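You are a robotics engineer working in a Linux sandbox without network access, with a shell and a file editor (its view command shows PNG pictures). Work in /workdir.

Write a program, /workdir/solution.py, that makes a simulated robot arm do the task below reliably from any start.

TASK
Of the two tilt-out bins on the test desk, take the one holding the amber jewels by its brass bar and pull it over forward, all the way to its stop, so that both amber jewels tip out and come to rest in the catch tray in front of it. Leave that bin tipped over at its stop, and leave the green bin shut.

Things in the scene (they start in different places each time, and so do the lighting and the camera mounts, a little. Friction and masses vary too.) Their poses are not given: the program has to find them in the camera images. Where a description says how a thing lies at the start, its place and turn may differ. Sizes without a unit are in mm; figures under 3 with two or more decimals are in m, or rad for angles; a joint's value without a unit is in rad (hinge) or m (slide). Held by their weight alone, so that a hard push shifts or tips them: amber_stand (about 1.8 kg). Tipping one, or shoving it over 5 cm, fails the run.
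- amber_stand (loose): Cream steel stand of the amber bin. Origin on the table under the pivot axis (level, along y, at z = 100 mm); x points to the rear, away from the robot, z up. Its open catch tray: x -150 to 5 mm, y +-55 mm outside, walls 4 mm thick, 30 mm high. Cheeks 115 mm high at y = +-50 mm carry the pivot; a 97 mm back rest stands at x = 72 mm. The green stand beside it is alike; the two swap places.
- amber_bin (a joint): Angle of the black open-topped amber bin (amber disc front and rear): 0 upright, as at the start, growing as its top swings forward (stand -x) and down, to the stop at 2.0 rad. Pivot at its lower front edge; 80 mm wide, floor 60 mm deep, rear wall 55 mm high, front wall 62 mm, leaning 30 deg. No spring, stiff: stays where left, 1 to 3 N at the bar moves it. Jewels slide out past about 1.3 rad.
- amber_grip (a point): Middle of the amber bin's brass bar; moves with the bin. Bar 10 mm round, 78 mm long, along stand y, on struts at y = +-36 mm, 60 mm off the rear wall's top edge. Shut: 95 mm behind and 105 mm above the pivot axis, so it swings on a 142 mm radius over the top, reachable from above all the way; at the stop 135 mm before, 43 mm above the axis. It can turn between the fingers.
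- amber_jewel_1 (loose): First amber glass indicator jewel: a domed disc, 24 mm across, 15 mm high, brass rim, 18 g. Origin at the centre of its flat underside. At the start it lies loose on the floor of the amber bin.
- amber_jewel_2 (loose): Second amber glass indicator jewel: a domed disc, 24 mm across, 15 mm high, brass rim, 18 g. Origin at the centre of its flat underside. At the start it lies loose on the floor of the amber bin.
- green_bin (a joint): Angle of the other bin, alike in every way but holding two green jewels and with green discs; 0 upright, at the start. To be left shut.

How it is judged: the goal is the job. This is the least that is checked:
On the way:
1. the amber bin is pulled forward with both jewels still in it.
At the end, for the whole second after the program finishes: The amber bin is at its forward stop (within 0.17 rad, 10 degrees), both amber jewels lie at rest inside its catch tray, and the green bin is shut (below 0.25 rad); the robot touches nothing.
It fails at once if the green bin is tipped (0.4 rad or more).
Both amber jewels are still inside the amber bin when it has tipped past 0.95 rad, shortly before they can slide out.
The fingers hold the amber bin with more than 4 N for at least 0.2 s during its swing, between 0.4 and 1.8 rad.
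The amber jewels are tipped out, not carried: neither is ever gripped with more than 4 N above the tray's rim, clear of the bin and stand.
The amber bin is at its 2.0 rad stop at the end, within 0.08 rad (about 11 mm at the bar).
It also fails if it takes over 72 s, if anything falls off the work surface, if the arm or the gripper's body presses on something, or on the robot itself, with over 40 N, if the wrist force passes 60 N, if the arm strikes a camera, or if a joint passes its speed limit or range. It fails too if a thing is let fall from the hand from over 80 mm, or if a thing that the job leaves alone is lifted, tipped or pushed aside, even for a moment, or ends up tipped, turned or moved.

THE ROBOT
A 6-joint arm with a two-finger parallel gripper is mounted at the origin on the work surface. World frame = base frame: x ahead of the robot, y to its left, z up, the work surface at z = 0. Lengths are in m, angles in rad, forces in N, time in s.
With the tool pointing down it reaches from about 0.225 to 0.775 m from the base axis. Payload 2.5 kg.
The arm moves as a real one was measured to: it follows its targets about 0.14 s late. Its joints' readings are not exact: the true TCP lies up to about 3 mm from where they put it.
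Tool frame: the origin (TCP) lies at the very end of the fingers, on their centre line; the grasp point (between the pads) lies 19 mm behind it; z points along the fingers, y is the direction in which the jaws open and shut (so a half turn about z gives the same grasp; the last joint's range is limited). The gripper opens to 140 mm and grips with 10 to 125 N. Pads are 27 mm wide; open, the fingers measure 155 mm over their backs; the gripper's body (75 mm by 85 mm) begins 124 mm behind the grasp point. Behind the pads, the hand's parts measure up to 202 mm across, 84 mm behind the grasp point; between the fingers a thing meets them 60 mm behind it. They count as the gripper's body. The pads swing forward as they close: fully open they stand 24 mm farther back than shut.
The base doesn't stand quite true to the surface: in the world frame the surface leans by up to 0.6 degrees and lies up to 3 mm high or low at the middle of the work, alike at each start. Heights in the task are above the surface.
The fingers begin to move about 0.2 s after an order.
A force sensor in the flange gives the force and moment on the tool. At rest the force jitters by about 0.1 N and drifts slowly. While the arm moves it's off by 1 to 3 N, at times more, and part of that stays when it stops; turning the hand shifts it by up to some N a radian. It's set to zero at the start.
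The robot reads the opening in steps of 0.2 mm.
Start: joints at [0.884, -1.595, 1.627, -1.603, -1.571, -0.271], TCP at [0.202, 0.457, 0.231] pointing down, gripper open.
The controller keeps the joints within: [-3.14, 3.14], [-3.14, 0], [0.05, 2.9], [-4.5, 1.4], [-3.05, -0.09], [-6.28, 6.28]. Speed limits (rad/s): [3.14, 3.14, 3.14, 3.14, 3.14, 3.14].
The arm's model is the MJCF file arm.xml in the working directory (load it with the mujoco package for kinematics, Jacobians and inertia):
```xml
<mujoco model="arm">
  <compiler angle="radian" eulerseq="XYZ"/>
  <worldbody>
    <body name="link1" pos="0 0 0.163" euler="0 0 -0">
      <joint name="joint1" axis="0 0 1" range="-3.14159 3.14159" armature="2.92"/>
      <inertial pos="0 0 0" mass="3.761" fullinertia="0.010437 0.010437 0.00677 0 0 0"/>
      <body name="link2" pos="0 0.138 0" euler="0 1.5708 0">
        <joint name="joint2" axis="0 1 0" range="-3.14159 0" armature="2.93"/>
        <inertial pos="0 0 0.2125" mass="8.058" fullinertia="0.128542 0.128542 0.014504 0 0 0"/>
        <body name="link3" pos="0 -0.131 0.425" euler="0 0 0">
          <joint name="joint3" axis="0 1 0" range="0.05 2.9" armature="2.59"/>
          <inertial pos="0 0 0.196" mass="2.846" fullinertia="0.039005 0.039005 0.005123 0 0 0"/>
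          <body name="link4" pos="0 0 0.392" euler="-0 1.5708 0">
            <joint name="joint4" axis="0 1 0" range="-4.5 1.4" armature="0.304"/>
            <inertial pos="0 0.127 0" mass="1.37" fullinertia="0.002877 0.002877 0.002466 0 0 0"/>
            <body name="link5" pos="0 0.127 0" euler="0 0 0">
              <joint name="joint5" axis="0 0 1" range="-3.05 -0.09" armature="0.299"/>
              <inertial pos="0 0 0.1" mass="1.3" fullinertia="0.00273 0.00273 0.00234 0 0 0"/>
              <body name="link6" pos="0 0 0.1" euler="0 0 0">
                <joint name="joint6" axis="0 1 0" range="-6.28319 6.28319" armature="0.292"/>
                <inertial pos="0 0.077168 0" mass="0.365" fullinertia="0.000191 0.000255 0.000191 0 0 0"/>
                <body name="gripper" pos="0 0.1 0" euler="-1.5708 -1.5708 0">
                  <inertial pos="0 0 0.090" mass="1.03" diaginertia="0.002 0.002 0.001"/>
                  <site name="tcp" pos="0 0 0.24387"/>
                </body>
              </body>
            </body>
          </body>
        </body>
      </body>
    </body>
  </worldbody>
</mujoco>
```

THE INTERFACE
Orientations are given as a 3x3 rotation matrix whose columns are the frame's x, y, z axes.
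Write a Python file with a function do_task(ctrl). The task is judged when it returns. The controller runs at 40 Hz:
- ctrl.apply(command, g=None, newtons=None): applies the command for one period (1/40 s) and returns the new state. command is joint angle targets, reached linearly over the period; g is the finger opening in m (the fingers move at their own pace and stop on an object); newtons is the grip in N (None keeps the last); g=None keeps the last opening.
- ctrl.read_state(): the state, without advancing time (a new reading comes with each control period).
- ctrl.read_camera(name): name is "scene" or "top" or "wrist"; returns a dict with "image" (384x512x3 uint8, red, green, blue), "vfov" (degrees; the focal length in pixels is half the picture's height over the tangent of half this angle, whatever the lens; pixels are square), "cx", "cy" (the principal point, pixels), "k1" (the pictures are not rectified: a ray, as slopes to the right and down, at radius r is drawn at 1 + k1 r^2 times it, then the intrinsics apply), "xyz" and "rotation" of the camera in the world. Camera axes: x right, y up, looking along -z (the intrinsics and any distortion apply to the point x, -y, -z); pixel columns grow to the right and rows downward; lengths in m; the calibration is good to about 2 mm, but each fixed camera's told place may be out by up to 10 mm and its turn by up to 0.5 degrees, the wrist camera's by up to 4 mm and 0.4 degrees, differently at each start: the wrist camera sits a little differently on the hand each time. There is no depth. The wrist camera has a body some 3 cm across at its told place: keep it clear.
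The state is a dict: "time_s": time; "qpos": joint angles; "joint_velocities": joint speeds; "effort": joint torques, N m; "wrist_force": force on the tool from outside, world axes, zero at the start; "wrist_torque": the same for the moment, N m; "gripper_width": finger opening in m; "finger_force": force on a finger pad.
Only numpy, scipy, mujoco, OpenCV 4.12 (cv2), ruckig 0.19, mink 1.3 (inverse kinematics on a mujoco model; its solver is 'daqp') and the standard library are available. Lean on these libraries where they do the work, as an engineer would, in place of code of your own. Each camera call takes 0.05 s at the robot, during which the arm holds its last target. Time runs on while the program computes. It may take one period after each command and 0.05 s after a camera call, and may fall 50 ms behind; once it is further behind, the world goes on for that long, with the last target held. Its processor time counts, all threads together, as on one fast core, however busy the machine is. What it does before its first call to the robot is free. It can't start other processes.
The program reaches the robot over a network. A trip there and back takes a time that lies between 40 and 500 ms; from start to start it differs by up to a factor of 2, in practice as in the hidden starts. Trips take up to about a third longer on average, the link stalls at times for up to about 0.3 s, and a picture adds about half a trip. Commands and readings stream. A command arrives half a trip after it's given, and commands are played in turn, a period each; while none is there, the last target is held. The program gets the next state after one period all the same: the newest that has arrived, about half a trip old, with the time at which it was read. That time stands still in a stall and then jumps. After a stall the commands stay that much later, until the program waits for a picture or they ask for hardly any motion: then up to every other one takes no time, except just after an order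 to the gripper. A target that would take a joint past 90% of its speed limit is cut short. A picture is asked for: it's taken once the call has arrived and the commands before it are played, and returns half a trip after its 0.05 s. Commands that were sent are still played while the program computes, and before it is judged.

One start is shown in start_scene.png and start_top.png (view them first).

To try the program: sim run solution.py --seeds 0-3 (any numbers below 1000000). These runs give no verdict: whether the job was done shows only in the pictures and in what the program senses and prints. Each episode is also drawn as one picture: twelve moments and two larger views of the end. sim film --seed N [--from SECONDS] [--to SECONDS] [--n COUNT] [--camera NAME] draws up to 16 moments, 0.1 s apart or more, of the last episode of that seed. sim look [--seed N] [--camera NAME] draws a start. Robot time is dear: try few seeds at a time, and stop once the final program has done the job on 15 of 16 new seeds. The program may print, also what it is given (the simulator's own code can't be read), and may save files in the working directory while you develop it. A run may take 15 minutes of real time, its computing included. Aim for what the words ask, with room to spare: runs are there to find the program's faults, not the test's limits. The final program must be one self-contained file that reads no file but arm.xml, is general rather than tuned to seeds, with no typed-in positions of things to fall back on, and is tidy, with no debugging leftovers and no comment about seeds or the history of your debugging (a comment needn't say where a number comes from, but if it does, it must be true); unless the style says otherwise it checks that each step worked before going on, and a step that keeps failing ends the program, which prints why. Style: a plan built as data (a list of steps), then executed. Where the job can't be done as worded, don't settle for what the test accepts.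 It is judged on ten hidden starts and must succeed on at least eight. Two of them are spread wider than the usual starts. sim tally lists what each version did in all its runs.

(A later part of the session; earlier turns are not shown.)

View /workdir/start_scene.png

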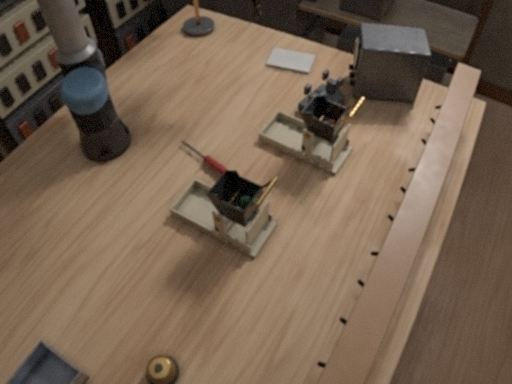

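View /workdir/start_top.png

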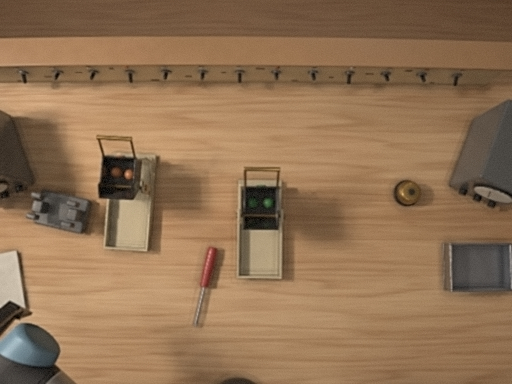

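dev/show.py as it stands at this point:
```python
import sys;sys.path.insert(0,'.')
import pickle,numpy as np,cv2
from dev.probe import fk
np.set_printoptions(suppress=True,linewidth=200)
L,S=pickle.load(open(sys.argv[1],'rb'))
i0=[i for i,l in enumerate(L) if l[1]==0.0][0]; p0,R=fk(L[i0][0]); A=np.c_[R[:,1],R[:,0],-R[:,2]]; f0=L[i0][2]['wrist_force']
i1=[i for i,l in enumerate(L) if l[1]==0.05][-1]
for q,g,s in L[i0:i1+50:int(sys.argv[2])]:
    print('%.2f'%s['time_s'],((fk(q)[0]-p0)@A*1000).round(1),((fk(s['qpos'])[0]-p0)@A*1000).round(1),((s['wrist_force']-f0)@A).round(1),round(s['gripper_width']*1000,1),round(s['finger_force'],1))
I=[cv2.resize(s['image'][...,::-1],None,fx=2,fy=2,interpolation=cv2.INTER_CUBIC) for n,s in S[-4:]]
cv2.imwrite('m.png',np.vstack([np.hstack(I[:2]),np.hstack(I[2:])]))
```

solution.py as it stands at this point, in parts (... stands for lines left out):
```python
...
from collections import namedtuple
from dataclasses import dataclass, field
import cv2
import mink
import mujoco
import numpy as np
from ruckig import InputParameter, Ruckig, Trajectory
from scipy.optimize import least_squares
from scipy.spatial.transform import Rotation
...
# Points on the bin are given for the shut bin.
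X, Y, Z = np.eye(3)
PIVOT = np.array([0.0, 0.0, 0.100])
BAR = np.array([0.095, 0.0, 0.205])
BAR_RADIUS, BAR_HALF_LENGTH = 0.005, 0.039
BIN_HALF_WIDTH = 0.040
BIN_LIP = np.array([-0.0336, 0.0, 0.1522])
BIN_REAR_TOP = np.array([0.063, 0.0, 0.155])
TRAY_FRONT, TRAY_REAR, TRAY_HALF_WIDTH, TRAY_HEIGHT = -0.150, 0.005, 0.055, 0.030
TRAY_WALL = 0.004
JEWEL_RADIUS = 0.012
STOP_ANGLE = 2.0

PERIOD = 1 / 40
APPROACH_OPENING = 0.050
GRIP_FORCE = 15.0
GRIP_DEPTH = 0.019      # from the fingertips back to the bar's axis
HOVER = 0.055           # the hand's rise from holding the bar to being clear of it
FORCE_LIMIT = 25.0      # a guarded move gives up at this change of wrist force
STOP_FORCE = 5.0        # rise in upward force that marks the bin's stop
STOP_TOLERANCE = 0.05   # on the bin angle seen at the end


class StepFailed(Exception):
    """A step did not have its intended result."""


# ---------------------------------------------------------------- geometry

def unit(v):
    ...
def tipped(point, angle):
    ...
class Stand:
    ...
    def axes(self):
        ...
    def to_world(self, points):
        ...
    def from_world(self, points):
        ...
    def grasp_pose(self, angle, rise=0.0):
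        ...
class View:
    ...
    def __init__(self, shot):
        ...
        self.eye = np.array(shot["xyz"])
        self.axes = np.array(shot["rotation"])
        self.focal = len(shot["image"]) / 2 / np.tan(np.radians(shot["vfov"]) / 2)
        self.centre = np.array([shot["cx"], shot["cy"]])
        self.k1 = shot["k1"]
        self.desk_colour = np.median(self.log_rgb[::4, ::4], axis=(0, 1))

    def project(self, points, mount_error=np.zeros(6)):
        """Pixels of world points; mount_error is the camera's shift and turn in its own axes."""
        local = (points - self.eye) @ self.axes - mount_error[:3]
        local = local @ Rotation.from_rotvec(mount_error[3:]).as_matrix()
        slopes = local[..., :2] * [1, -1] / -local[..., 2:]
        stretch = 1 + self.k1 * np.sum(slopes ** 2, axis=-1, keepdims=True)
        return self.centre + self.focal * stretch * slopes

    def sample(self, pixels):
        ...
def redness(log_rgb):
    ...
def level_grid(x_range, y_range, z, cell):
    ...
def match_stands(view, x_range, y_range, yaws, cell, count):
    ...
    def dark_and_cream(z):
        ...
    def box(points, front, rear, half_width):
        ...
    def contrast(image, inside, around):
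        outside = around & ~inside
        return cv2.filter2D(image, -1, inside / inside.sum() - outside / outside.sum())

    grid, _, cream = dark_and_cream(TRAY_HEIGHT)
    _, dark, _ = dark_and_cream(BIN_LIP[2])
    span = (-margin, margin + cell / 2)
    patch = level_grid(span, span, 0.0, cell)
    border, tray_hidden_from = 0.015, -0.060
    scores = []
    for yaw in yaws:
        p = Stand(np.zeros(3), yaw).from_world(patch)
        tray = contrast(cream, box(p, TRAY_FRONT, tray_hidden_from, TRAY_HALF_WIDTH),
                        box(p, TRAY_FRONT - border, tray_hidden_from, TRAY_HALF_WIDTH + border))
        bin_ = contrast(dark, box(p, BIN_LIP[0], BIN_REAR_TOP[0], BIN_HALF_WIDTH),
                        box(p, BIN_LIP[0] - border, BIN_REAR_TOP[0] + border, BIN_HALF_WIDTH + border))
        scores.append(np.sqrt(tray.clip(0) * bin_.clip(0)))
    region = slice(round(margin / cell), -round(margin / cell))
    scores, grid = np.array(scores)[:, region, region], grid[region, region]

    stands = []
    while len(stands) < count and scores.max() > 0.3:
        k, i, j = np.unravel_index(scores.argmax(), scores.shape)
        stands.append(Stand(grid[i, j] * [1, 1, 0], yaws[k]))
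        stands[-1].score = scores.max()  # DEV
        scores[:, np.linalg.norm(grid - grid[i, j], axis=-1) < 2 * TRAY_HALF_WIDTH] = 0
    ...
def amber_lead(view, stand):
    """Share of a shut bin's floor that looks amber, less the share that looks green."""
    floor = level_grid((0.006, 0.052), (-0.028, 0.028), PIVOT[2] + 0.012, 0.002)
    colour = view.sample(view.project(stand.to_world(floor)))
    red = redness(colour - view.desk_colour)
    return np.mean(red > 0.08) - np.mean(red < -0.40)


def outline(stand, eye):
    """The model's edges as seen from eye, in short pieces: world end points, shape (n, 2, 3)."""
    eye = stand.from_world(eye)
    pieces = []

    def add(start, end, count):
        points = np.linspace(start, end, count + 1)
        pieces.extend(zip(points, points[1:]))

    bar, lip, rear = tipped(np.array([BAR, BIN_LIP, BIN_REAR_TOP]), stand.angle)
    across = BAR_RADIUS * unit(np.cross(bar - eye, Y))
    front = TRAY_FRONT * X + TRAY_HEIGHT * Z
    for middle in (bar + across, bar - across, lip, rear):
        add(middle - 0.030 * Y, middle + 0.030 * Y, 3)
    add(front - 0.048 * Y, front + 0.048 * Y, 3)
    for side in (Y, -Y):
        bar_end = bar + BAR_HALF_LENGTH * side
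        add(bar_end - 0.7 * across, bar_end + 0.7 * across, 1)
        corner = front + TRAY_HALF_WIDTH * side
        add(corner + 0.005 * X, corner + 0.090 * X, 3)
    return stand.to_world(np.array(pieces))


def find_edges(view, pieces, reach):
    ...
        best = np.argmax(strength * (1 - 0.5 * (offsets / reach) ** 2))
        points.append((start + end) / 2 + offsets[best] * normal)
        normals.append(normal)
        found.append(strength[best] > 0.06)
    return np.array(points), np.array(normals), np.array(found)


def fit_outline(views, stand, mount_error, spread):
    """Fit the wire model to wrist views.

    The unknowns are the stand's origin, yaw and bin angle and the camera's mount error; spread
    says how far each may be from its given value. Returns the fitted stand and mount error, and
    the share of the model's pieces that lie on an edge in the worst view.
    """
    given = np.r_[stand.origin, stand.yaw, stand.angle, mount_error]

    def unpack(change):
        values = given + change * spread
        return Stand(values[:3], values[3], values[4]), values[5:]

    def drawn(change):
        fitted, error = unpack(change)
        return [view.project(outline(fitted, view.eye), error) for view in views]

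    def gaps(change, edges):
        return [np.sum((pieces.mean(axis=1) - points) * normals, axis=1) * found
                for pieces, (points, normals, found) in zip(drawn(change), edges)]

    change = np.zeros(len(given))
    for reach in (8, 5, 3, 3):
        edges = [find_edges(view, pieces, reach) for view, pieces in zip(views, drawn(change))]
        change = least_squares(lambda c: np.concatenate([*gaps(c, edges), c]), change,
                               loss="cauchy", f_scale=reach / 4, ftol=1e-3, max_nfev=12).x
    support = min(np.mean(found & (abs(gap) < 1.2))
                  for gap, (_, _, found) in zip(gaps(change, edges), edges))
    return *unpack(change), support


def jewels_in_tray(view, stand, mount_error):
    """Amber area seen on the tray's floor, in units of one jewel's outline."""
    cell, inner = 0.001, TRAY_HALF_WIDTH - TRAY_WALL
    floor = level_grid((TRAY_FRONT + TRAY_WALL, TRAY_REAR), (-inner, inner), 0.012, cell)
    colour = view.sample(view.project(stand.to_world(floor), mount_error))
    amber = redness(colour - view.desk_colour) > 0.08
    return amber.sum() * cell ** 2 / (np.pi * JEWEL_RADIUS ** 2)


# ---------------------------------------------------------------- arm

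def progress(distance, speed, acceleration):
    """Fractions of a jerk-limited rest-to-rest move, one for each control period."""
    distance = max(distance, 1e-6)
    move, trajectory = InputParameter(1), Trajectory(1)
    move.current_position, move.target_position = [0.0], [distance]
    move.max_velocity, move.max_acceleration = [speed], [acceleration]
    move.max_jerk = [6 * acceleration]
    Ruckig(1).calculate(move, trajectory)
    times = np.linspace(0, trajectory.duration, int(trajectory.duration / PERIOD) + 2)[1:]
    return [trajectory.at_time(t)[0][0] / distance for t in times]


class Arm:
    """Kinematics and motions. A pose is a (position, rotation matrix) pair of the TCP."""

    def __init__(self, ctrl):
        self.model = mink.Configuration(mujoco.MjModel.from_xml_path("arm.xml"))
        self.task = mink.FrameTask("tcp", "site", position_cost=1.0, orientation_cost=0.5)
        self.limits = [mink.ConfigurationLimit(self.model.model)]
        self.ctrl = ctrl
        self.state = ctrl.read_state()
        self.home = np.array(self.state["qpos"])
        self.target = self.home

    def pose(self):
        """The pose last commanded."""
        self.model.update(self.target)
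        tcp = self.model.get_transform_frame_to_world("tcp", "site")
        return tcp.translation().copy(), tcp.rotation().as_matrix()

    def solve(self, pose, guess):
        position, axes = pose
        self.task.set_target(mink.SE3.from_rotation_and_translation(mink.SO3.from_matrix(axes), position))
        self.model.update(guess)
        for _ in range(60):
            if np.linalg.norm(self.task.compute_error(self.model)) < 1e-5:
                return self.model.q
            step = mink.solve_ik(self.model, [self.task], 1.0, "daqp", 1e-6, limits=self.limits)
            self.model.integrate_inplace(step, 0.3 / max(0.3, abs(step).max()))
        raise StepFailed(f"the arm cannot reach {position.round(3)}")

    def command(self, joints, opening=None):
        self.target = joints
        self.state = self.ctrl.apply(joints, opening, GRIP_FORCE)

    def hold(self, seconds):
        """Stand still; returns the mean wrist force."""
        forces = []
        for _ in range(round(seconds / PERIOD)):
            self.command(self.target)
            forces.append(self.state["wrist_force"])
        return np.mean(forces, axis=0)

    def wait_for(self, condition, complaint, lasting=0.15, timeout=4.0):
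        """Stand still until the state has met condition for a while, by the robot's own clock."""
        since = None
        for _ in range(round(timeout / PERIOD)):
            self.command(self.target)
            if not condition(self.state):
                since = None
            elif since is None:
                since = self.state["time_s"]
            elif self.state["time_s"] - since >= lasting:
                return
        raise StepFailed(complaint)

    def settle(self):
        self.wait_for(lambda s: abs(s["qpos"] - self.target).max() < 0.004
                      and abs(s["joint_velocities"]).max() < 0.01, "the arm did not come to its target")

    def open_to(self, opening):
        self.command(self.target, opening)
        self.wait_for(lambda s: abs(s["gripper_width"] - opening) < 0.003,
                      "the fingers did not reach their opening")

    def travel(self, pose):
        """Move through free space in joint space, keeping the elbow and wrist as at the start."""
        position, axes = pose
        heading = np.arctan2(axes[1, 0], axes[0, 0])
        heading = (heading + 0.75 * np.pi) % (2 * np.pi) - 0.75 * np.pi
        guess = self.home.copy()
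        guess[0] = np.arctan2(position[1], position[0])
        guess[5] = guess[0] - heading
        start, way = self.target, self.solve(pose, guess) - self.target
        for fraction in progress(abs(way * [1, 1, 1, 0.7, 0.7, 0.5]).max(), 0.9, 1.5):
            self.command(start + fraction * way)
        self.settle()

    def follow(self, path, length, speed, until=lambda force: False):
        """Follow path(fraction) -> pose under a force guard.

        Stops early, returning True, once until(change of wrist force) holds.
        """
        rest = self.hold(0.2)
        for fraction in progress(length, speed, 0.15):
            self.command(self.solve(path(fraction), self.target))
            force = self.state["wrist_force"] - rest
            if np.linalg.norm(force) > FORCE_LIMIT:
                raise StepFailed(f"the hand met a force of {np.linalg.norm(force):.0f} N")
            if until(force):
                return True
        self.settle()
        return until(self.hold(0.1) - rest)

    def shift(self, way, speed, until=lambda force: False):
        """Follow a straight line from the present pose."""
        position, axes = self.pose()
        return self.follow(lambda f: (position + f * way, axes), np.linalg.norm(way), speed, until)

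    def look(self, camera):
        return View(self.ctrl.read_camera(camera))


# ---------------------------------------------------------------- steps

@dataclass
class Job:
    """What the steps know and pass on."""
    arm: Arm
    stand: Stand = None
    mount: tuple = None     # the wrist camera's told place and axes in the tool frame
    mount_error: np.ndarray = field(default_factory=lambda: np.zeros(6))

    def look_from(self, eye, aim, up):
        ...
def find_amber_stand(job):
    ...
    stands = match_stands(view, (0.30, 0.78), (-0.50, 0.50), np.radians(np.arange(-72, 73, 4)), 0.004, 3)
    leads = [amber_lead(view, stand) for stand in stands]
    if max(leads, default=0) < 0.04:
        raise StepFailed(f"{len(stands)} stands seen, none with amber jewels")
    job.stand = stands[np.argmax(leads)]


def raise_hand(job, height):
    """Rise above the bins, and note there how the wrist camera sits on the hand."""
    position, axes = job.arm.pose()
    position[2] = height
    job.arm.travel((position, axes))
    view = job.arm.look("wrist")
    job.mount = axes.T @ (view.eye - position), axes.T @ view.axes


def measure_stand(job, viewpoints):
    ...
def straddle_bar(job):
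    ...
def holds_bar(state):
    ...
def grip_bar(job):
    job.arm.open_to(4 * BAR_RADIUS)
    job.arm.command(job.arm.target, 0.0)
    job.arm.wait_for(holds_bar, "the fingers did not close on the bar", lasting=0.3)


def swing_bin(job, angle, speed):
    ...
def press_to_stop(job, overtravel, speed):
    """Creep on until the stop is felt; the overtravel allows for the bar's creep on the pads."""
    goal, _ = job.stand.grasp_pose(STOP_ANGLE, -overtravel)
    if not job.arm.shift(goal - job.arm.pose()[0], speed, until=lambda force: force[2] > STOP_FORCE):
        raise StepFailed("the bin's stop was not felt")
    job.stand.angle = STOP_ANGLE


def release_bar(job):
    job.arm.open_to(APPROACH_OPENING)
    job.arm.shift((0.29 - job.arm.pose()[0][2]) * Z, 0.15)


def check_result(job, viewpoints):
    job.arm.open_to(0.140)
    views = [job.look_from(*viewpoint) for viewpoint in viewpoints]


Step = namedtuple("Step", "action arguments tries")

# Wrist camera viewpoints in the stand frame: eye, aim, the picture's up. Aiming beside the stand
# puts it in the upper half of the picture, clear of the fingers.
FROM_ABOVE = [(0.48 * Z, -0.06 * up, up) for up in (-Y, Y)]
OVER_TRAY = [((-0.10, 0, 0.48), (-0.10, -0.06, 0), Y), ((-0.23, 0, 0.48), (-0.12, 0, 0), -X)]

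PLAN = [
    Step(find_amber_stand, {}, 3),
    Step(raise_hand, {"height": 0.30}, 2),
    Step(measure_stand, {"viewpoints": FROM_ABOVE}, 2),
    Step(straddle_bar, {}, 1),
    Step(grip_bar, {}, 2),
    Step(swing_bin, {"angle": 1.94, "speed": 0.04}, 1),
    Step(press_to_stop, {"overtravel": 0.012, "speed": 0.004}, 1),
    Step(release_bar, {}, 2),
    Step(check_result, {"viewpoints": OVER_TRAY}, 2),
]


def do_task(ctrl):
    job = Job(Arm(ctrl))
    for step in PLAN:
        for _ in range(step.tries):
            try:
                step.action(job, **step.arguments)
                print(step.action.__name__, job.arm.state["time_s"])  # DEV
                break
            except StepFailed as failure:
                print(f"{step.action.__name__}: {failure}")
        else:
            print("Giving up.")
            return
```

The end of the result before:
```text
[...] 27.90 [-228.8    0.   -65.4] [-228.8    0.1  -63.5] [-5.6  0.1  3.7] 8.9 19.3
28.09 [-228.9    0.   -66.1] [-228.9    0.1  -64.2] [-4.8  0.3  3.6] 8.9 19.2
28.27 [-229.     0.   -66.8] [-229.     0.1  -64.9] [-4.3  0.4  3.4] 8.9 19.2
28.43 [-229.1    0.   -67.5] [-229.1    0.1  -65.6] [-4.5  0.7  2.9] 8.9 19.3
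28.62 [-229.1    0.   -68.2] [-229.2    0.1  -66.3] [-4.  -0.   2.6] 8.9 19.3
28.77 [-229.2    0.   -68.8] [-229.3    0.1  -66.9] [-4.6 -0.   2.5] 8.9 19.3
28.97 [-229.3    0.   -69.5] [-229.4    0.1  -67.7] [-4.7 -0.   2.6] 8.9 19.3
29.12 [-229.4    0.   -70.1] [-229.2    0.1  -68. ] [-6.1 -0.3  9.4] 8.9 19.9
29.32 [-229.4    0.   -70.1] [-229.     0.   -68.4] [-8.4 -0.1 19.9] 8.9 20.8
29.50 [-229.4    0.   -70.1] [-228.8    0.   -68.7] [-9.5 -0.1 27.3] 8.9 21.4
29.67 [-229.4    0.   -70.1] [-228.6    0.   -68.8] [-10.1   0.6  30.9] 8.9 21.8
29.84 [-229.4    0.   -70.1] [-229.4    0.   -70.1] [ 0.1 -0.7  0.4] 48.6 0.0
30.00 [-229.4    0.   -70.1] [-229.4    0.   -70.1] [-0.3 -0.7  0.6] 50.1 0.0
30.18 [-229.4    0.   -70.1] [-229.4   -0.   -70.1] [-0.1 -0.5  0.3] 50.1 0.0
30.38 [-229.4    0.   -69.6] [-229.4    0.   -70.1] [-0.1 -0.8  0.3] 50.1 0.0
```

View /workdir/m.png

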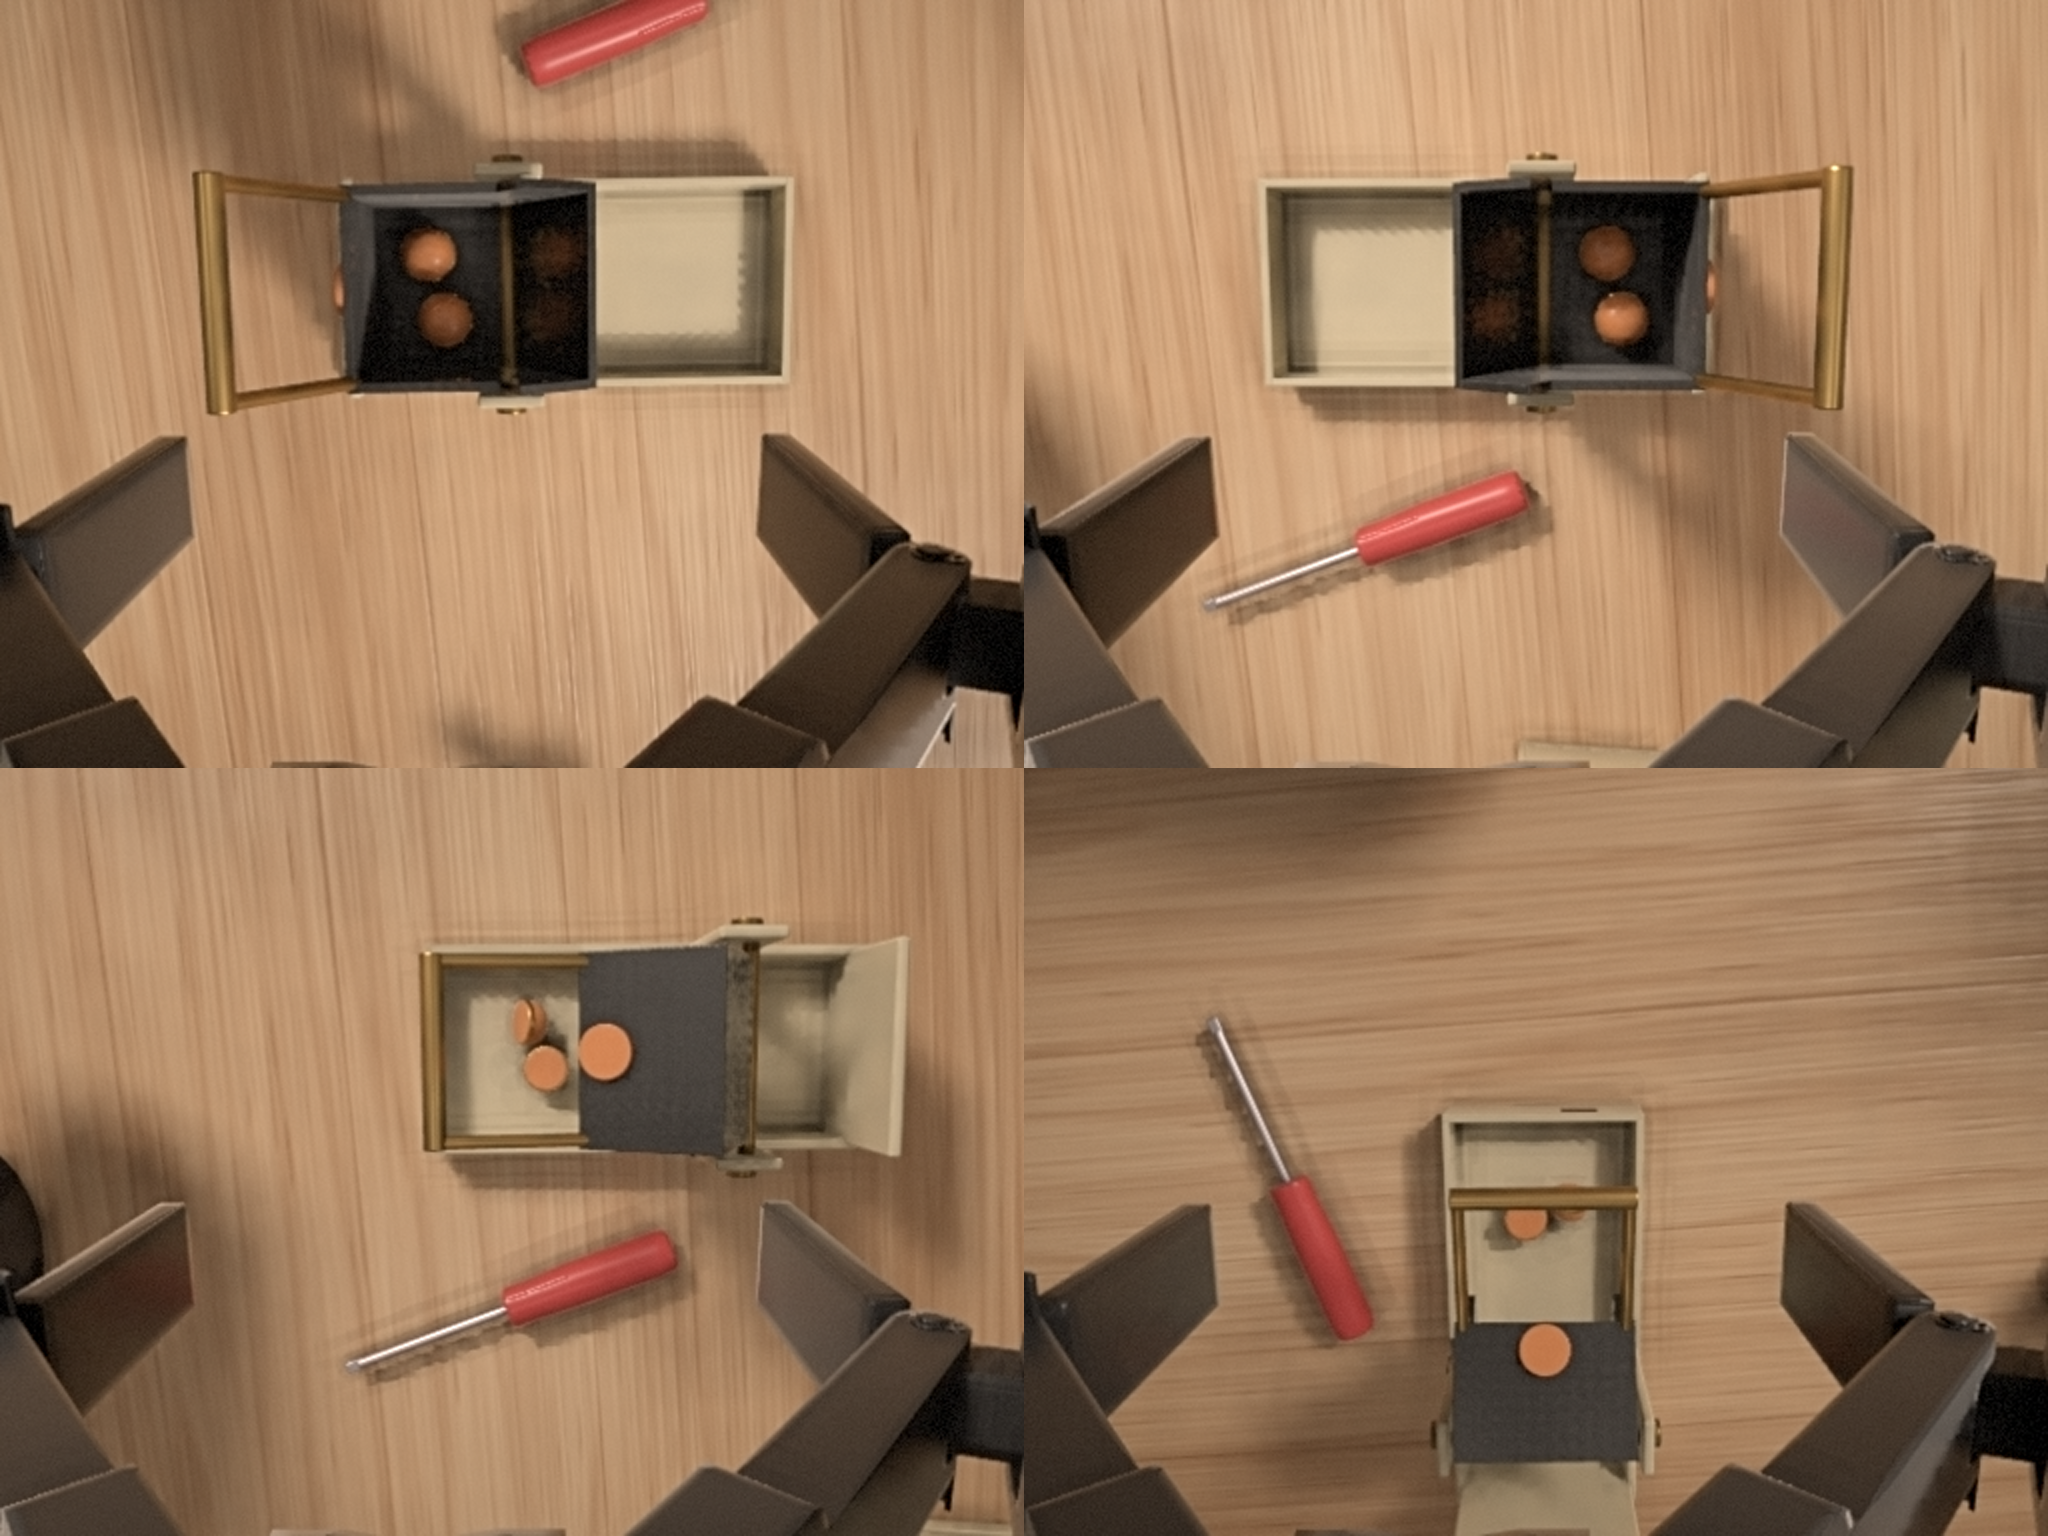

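```bash
cd /workdir; python dev/show.py dev/log_16384.pkl 1 | sed -n 15,32p; cat > dev/t2.py <<'E'
import sys;sys.path.insert(0,'.')
from solution import *
import pickle
from dev.probe import fk
L,S=pickle.load(open('dev/log_16384.pkl','rb'))
V=[View(s) for n,s in S[2:4]]
st,e,su=fit_outline(V,Stand(np.array([.462,.08,0]),-.054),np.zeros(6),np.r_[0.01, 0.01, 0.003, 0.05, 0.0, [0.003] * 3, [0.005] * 3])
p,R=fk(L[0][0]);p[2]=.3;w=View(S[1][1]);mp,mR=R.T@(w.eye-p),R.T@w.axes;print(mp)
O=[]
for v,(n,s) in zip(V,S[2:4]):
    I=cv2.resize(s['image'][...,::-1],None,fx=4,fy=4,interpolation=cv2.INTER_CUBIC)
    P=v.project(outline(st,v.eye),e); pts,nn,f=find_edges(v,P,3)
    cv2.polylines(I,list((P*4+1.5).round().astype(np.int32)),False,(255,255,0))
    for a,b in zip(pts,f): cv2.circle(I,tuple((a*4+1.5).round().astype(int).tolist()),3,(0,0,255) if b else (255,0,0),-1)
    Rt=v.axes@mR.T; pt=v.eye-Rt@mp
    F=v.project(pt+np.array([[[x,y,-.024] for x in(-.0135,.0135)] for y in (-.07,.07)])@Rt.T,e)
    cv2.polylines(I,list((F*4+1.5).round().astype(np.int32)),False,(0,255,0))
    O.append(I[280:1130])
cv2.imwrite('m.png',np.vstack(O))
E
python dev/t2.py
```

View /workdir/m.png

```text
15.78 [0. 0. 0.] [0. 0. 0.] [ 0.2  0.  -0.3] 20.1 0.0
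15.81 [0. 0. 0.] [-0.  0. -0.] [ 0.  -0.  -0.1] 20.1 0.0
15.83 [0. 0. 0.] [ 0. -0.  0.] [ 0.  -0.2 -0.3] 20.1 0.0
15.86 [0. 0. 0.] [-0. -0.  0.] [ 0.1  0.  -0.2] 20.1 0.0
15.95 [0. 0. 0.] [0. 0. 0.] [ 0.  -0.1 -0.2] 20.1 0.0
15.96 [0. 0. 0.] [-0.  0.  0.] [ 0.2 -0.2 -0.3] 20.1 0.0
15.97 [0. 0. 0.] [ 0. -0.  0.] [ 0.1  0.  -0. ] 17.6 0.0
16.00 [0. 0. 0.] [-0.2  0.  -0. ] [-14.5  -1.2   3. ] 12.2 5.7
16.02 [0. 0. 0.] [-0.3  0.  -0. ] [-3.  -0.   5.2] 8.9 17.0
16.07 [0. 0. 0.] [-0.1  0.   0.1] [-1.6  0.3 -0.5] 8.9 16.9
16.09 [0. 0. 0.] [-0.1  0.   0.1] [-2.   0.2  1.3] 8.9 17.0
16.12 [0. 0. 0.] [-0.1  0.   0.1] [-1.9 -0.   1.6] 8.9 17.0
16.13 [0. 0. 0.] [-0.1  0.   0.1] [-2.2  0.   1.4] 8.9 17.0
16.16 [0. 0. 0.] [-0.1  0.   0.1] [-2.2  0.3  1.3] 8.9 17.0
16.18 [0. 0. 0.] [-0.1  0.   0.1] [-1.9  0.1  1.4] 8.9 17.0
16.21 [0. 0. 0.] [-0.1  0.   0.1] [-1.9  0.2  1.5] 8.9 17.0
16.23 [0. 0. 0.] [-0.1  0.   0.1] [-2.2 -0.   1.3] 8.9 17.0
16.24 [0. 0. 0.] [-0.1  0.1  0.1] [-2.2  0.1  1.5] 8.9 17.0
[ 0.06519586  0.01139956 -0.2245371 ]
```

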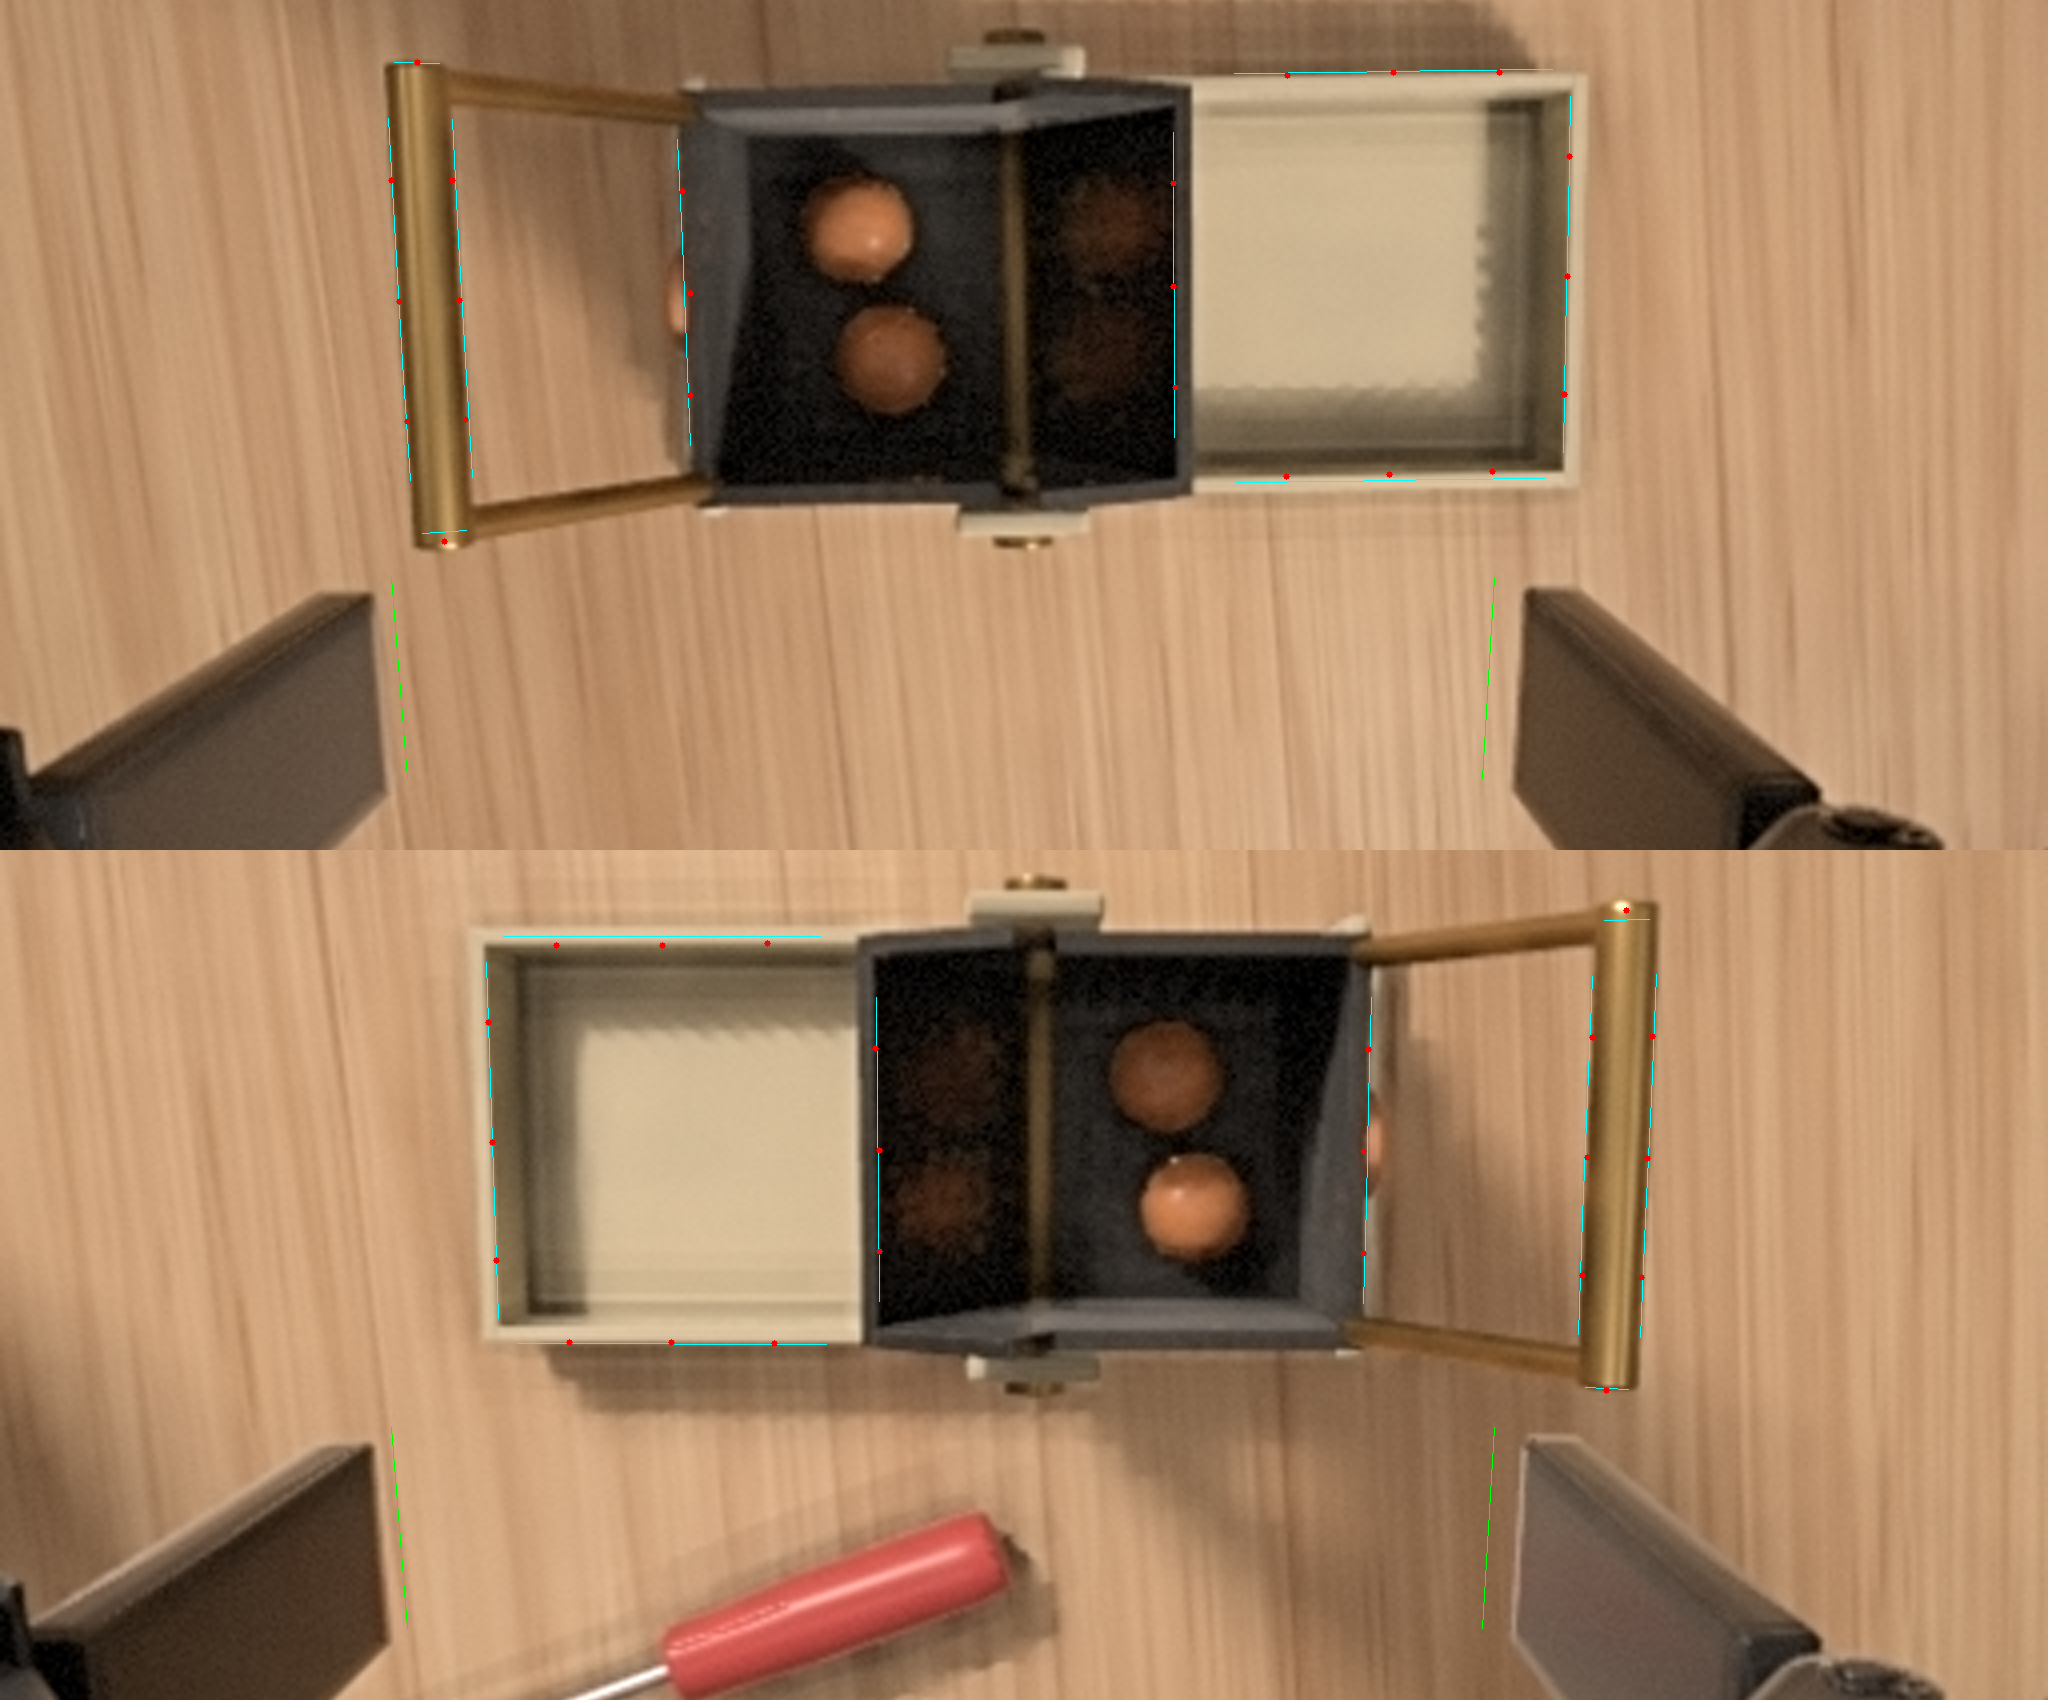

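```bash
cd /workdir; python - <<'E'
s=open('solution.py').read()
def between(a,b,new):
    global s
    i=s.index(a); j=s.index(b,i) if b else len(s); s=s[:i]+new+s[j:]
def rep(a,b):
    global s
    assert a in s,a; s=s.replace(a,b)
rep("BIN_REAR_TOP = np.array([0.063, 0.0, 0.155])\n","BIN_REAR_TOP = np.array([0.063, 0.0, 0.155])\nBIN_REAR_FOOT = np.array([0.063, 0.0, 0.097])\n")
rep("GRIP_FORCE = 15.0","GRIP_FORCE = 12.0")
rep("APPROACH_OPENING = 0.050","APPROACH_OPENING, FULL_OPENING = 0.050, 0.140")
rep("FORCE_LIMIT = 25.0 ","CLEAR_HEIGHT = 0.29     # TCP height that is well above both bins\nFORCE_LIMIT = 30.0 ")
rep("        stands[-1].score = scores.max()  # DEV\n","")
between("def outline(","def fit_outline",'''def bin_edge(inside, outside):
    """How much a step in log colour looks like the black bin's outline."""
    return (np.exp(outside) - np.exp(inside)).mean(axis=-1) / 255


def tray_edge(inside, outside):
    """How much a step in log colour looks like the cream tray's rim against the redder desk."""
    return 2 * redness(outside - inside)


def bar_edge(inside, outside):
    """How much a step in log colour looks like the outline of the yellow, shiny bar."""
    change = outside - inside
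    return 2 * (change[..., 2] - change[..., 1]) + 0.5 * abs(change.mean(axis=-1))


def outline(stand, eye):
    """The model's edges as seen from above at eye, in short pieces.

    Returns world points, shape (n, 3, 3): each piece's two ends and a point just outside its
    middle; and each piece's edge measure.
    """
    pieces, measures = [], []

    def add(start, end, outward, measure):
        points = np.linspace(start, end, 4)
        for a, b in zip(points, points[1:]):
            pieces.append((a, b, (a + b) / 2 + 0.001 * outward))
            measures.append(measure)

    bar, lip, top, foot = tipped(np.array([BAR, BIN_LIP, BIN_REAR_TOP, BIN_REAR_FOOT]), stand.angle)
    span = 0.030 * Y
    mouth_is_up = stand.angle < STOP_ANGLE / 2
    if mouth_is_up:
        add(lip - span, lip + span, -X, bin_edge)
    add(top - span, top + span, X if mouth_is_up else -X, bin_edge)
    front = TRAY_FRONT * X + TRAY_HEIGHT * Z
    add(front - 0.048 * Y, front + 0.048 * Y, -X, tray_edge)
    across = unit(np.cross(bar - stand.from_world(eye), Y))
    for side in (1, -1):
        flank = bar + side * BAR_RADIUS * across
        add(flank - span, flank + span, side * across, bar_edge)
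        wall = side * BIN_HALF_WIDTH * Y
        add(top + wall, ((top + lip) / 2 if mouth_is_up else foot) + wall, side * Y, bin_edge)
        corner = front + side * TRAY_HALF_WIDTH * Y
        add(corner + 0.005 * X, corner + 0.080 * X, side * Y, tray_edge)
    return stand.to_world(np.array(pieces)), measures


def find_edges(view, pieces, measures, reach):
    """Find an edge within reach pixels of each projected piece: points, normals, found flags."""
    step, gap = 0.25, 10
    offsets = np.arange(-reach, reach + step, step)
    across = np.arange(len(offsets) + gap) * step - reach - gap * step / 2
    points, normals, found = [], [], []
    for (start, end, outside), measure in zip(pieces, measures):
        middle, normal = (start + end) / 2, unit(end - start)[::-1] * [1, -1]
        normal *= np.sign(normal @ (outside - middle))
        strip = np.linspace(start, end, 20)[:, None] + across[:, None] * normal
        profile = view.sample(strip).mean(axis=0)
        strength = measure(profile[:-gap], profile[gap:])
        best = np.argmax(strength * (1 - 0.3 * (offsets / reach) ** 2))
        points.append(middle + offsets[best] * normal)
        normals.append(normal)
        found.append(strength[best] > 0.05)
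    return np.array(points), np.array(normals), np.array(found)


''')
between("        return [view.project(outline","        change = least_squares",'''        for view in views:
            pieces, measures = outline(fitted, view.eye)
            yield view.project(pieces, error), measures

    def gaps(change, edges):
        return [np.sum((pieces[:, :2].mean(axis=1) - points) * normals, axis=1) * found
                for (pieces, _), (points, normals, found) in zip(drawn(change), edges)]

    change = np.zeros(len(given))
    for reach in (14, 8, 5, 3):
        edges = [find_edges(view, *model, reach) for view, model in zip(views, drawn(change))]
''')
between("def jewels_in_tray","# ---------------------------------------------------------------- arm",'''def count_jewels(view, stand, mount_error):
    """The number of amber jewels seen in the tray, ahead of the tipped bin and beside its bar."""
    cell, level, inner = 0.001, 0.012, TRAY_HALF_WIDTH - TRAY_WALL
    eye = stand.from_world(view.eye)

    def covered_x(point):
        ray = tipped(point, stand.angle) - eye
        return eye[0] + ray[0] * (level - eye[2]) / ray[2]

    floor = level_grid((TRAY_FRONT + TRAY_WALL, covered_x(BIN_REAR_TOP) - 0.003), (-inner, inner), level, cell)
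    colour = view.sample(view.project(stand.to_world(floor), mount_error))
    amber = redness(colour - view.desk_colour) > 0.06
    amber &= abs(floor[..., 0] - covered_x(BAR)) > 1.6 * BAR_RADIUS
    amber = cv2.morphologyEx(amber.astype(np.uint8), cv2.MORPH_OPEN, np.ones((7, 7)), borderValue=0)
    areas = cv2.connectedComponentsWithStats(amber)[2][1:, cv2.CC_STAT_AREA]
    sizes = areas * cell ** 2 / (np.pi * JEWEL_RADIUS ** 2)
    print("sizes", sizes.round(2))  # DEV
    return np.sum(sizes > 0.25) + np.sum(sizes > 1.25)     # two that touch make one large blob


''')
rep('''        Stops early, returning True, once until(change of wrist force) holds.
''','''        Once until(change of wrist force) holds, it returns True and sends the arm back to where
        that force was read, which undoes the travel commanded in the meantime.
''')
rep('''            if until(force):
''','''            if until(force):
                self.command(np.array(self.state["qpos"]))
''')
rep("def raise_hand(job, height)","def raise_hand(job)");rep("position[2] = height","position[2] = CLEAR_HEIGHT")
rep('''    job.arm.open_to(4 * BAR_RADIUS)
    job.arm.command(job.arm.target, 0.0)
''','''    """Close the last few millimetres slowly, so as not to jolt the stand."""
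    job.arm.open_to(4 * BAR_RADIUS)
    for opening in np.linspace(4 * BAR_RADIUS, 0.0, round(1.5 / PERIOD)):
        job.arm.command(job.arm.target, opening)
''')
between("def release_bar",None,'''def release_bar(job):
    job.arm.open_to(APPROACH_OPENING)
    job.arm.shift((CLEAR_HEIGHT - job.arm.pose()[0][2]) * Z, 0.15)
    job.arm.open_to(FULL_OPENING)


def check_bin(job, viewpoints):
    job.views = [job.look_from(*viewpoint) for viewpoint in viewpoints]
    spread = np.r_[0.003, 0.003, 0.001, 0.02, 0.1, np.zeros(6)]
    stand, _, support = fit_outline(job.views, job.stand, job.mount_error, spread)
    print("end", (job.stand.from_world(stand.origin) * 1000).round(1), stand.yaw - job.stand.yaw, support)  # DEV
    if support < MIN_SUPPORT:
        raise StepFailed(f"only {support:.0%} of the tipped bin's outline was found")
    job.stand = stand
    if stand.angle < STOP_ANGLE - STOP_TOLERANCE:
        raise StepFailed(f"the bin is at {stand.angle:.2f} rad, short of its stop")


def check_jewels(job):
    seen = max(count_jewels(view, job.stand, job.mount_error) for view in job.views)
    if seen < 2:
        raise StepFailed(f"{seen} of 2 jewels seen in the tray (the bin hides its rear part)")


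# ---------------------------------------------------------------- plan

# After a failure the plan resumes at the action redo_from, or else at the step itself.
Step = namedtuple("Step", "action arguments tries redo_from", defaults=({}, 2, None))

# Wrist camera viewpoints in the stand frame: eye, aim, the picture's up. Aiming beside the stand
# puts it in the upper half of the picture, clear of the fingers.
OVER_PIVOT = [(0.48 * Z, -0.06 * up, up) for up in (-Y, Y)]
OVER_TRAY = [(x * X + 0.48 * Z, x * X - 0.06 * Y, Y) for x in (-0.16, -0.04)]

PLAN = [
    Step(find_amber_stand, tries=3),
    Step(raise_hand),
    Step(measure_stand, {"viewpoints": OVER_PIVOT}),
    Step(straddle_bar),
    Step(grip_bar),
    Step(swing_bin, {"angle": 1.96, "speed": 0.04}, tries=1),
    Step(press_to_stop, {"overtravel": 0.016, "speed": 0.002}, tries=1),
    Step(release_bar),
    Step(check_bin, {"viewpoints": OVER_TRAY}, redo_from=straddle_bar),
    Step(check_jewels, tries=1),
]
WITHDRAW = [Step(release_bar)]


def execute(plan, job):
    """Run a plan; returns whether all of its steps worked."""
    actions = [step.action for step in plan]
    failures = [0] * len(plan)
    index = 0
    while index < len(plan):
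        step = plan[index]
        try:
            step.action(job, **step.arguments)
            index += 1
        except StepFailed as failure:
            failures[index] += 1
            print(f"{step.action.__name__} failed (try {failures[index]} of {step.tries}): {failure}")
            if failures[index] == step.tries:
                return False
            index = actions.index(step.redo_from or step.action)
    return True


def do_task(ctrl):
    job = Job(Arm(ctrl))
    if execute(PLAN, job):
        print(f"Done: the amber bin is seen at {job.stand.angle:.2f} rad, both jewels in its tray.")
        return
    print("Giving up.")
    if job.arm.state["gripper_width"] < FULL_OPENING / 2:
        execute(WITHDRAW, job)
''')
rep("STOP_TOLERANCE = 0.05   # on the bin angle seen at the end\n","STOP_TOLERANCE = 0.05   # on the bin angle seen at the end\nMIN_SUPPORT = 0.5       # share of the wire model that must lie on edges for a fit to count\n")
rep("np.zeros(6))\n\n    def look_from","np.zeros(6))\n    views: list = None      # wrist views of the tipped bin\n\n    def look_from")
open('solution.py','w').write(s)
E
cat > dev/t2.py <<'E'
import sys;sys.path.insert(0,'.')
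from solution import *
import pickle,time
np.set_printoptions(suppress=True,linewidth=200,precision=4)
def draw(v,s,st,e,z=2):
    I=cv2.resize(s['image'][...,::-1],None,fx=z,fy=z,interpolation=cv2.INTER_CUBIC)
    W,M=outline(st,v.eye);P=v.project(W,e); pts,nn,f=find_edges(v,P,M,3)
    cv2.polylines(I,list((P[:,:2]*z+(z-1)/2).round().astype(np.int32)),False,(255,255,0))
    for a,b in zip(pts,f): cv2.circle(I,tuple((a*z+(z-1)/2).round().astype(int).tolist()),2,(0,0,255) if b else (255,0,0),-1)
    c=(P.max((0,1))+P.min((0,1)))/2*z
    return cv2.getRectSubPix(I,((330 if st.angle<1 else 200)*z,150*z),tuple(c.round()+.5))
rows=[]
for fn in sys.argv[1:]:
    L,S=pickle.load(open(fn,'rb')); S=[s for n,s in S]; V=[View(s) for s in S]
    x,y,_=V[2].eye; yaw=np.arctan2(V[3].axes[1,0],V[3].axes[0,0])
    st=match_stands(V[2],(x-.03,x+.03),(y-.03,y+.03),yaw+np.radians(np.arange(-10,11)),.002,1)[0]; al=amber_lead(V[2],st)
    st,e,su=fit_outline(V[2:4],st,np.zeros(6),np.r_[0.01, 0.01, 0.003, 0.05, 0.0, [0.003] * 3, [0.005] * 3])
    s2,_,su2=fit_outline(V[4:6],Stand(st.origin,st.yaw,2.),e,np.r_[0.003, 0.003, 0.001, 0.02, 0.1, np.zeros(6)])
    s3,_,_=fit_outline(V[4:6],Stand(st.origin,st.yaw,1.88),e,np.r_[0.003, 0.003, 0.001, 0.02, 0.1, np.zeros(6)])
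    print(fn,st.origin,'coarse err',st.origin[:2]-[x,y],'%.3f'%(st.yaw-yaw),e,'lead %.2f sup %.2f %.2f ang %.3f %.3f'%(al,su,su2,s2.angle,s3.angle),st.from_world(s2.origin),[int(count_jewels(v,s2,e)) for v in V[4:6]])
    rows.append(np.hstack([draw(V[k],S[k],st if k<4 else s2,e) for k in range(2,6)]))
cv2.imwrite('m.png',np.vstack(rows))
E
python dev/t2.py dev/log_16384.pkl
```

View /workdir/m.png

```text
sizes [0.74 1.08]
sizes [0.97]
dev/log_16384.pkl [0.4598 0.0821 0.0013] coarse err [0.0038 0.0021] -0.002 [ 0.0003  0.0018 -0.001   0.0019  0.0002  0.    ] lead 0.43 sup 0.96 0.67 ang 1.999 1.997 [ 0.0037 -0.0016 -0.0006] [2, 1]
```

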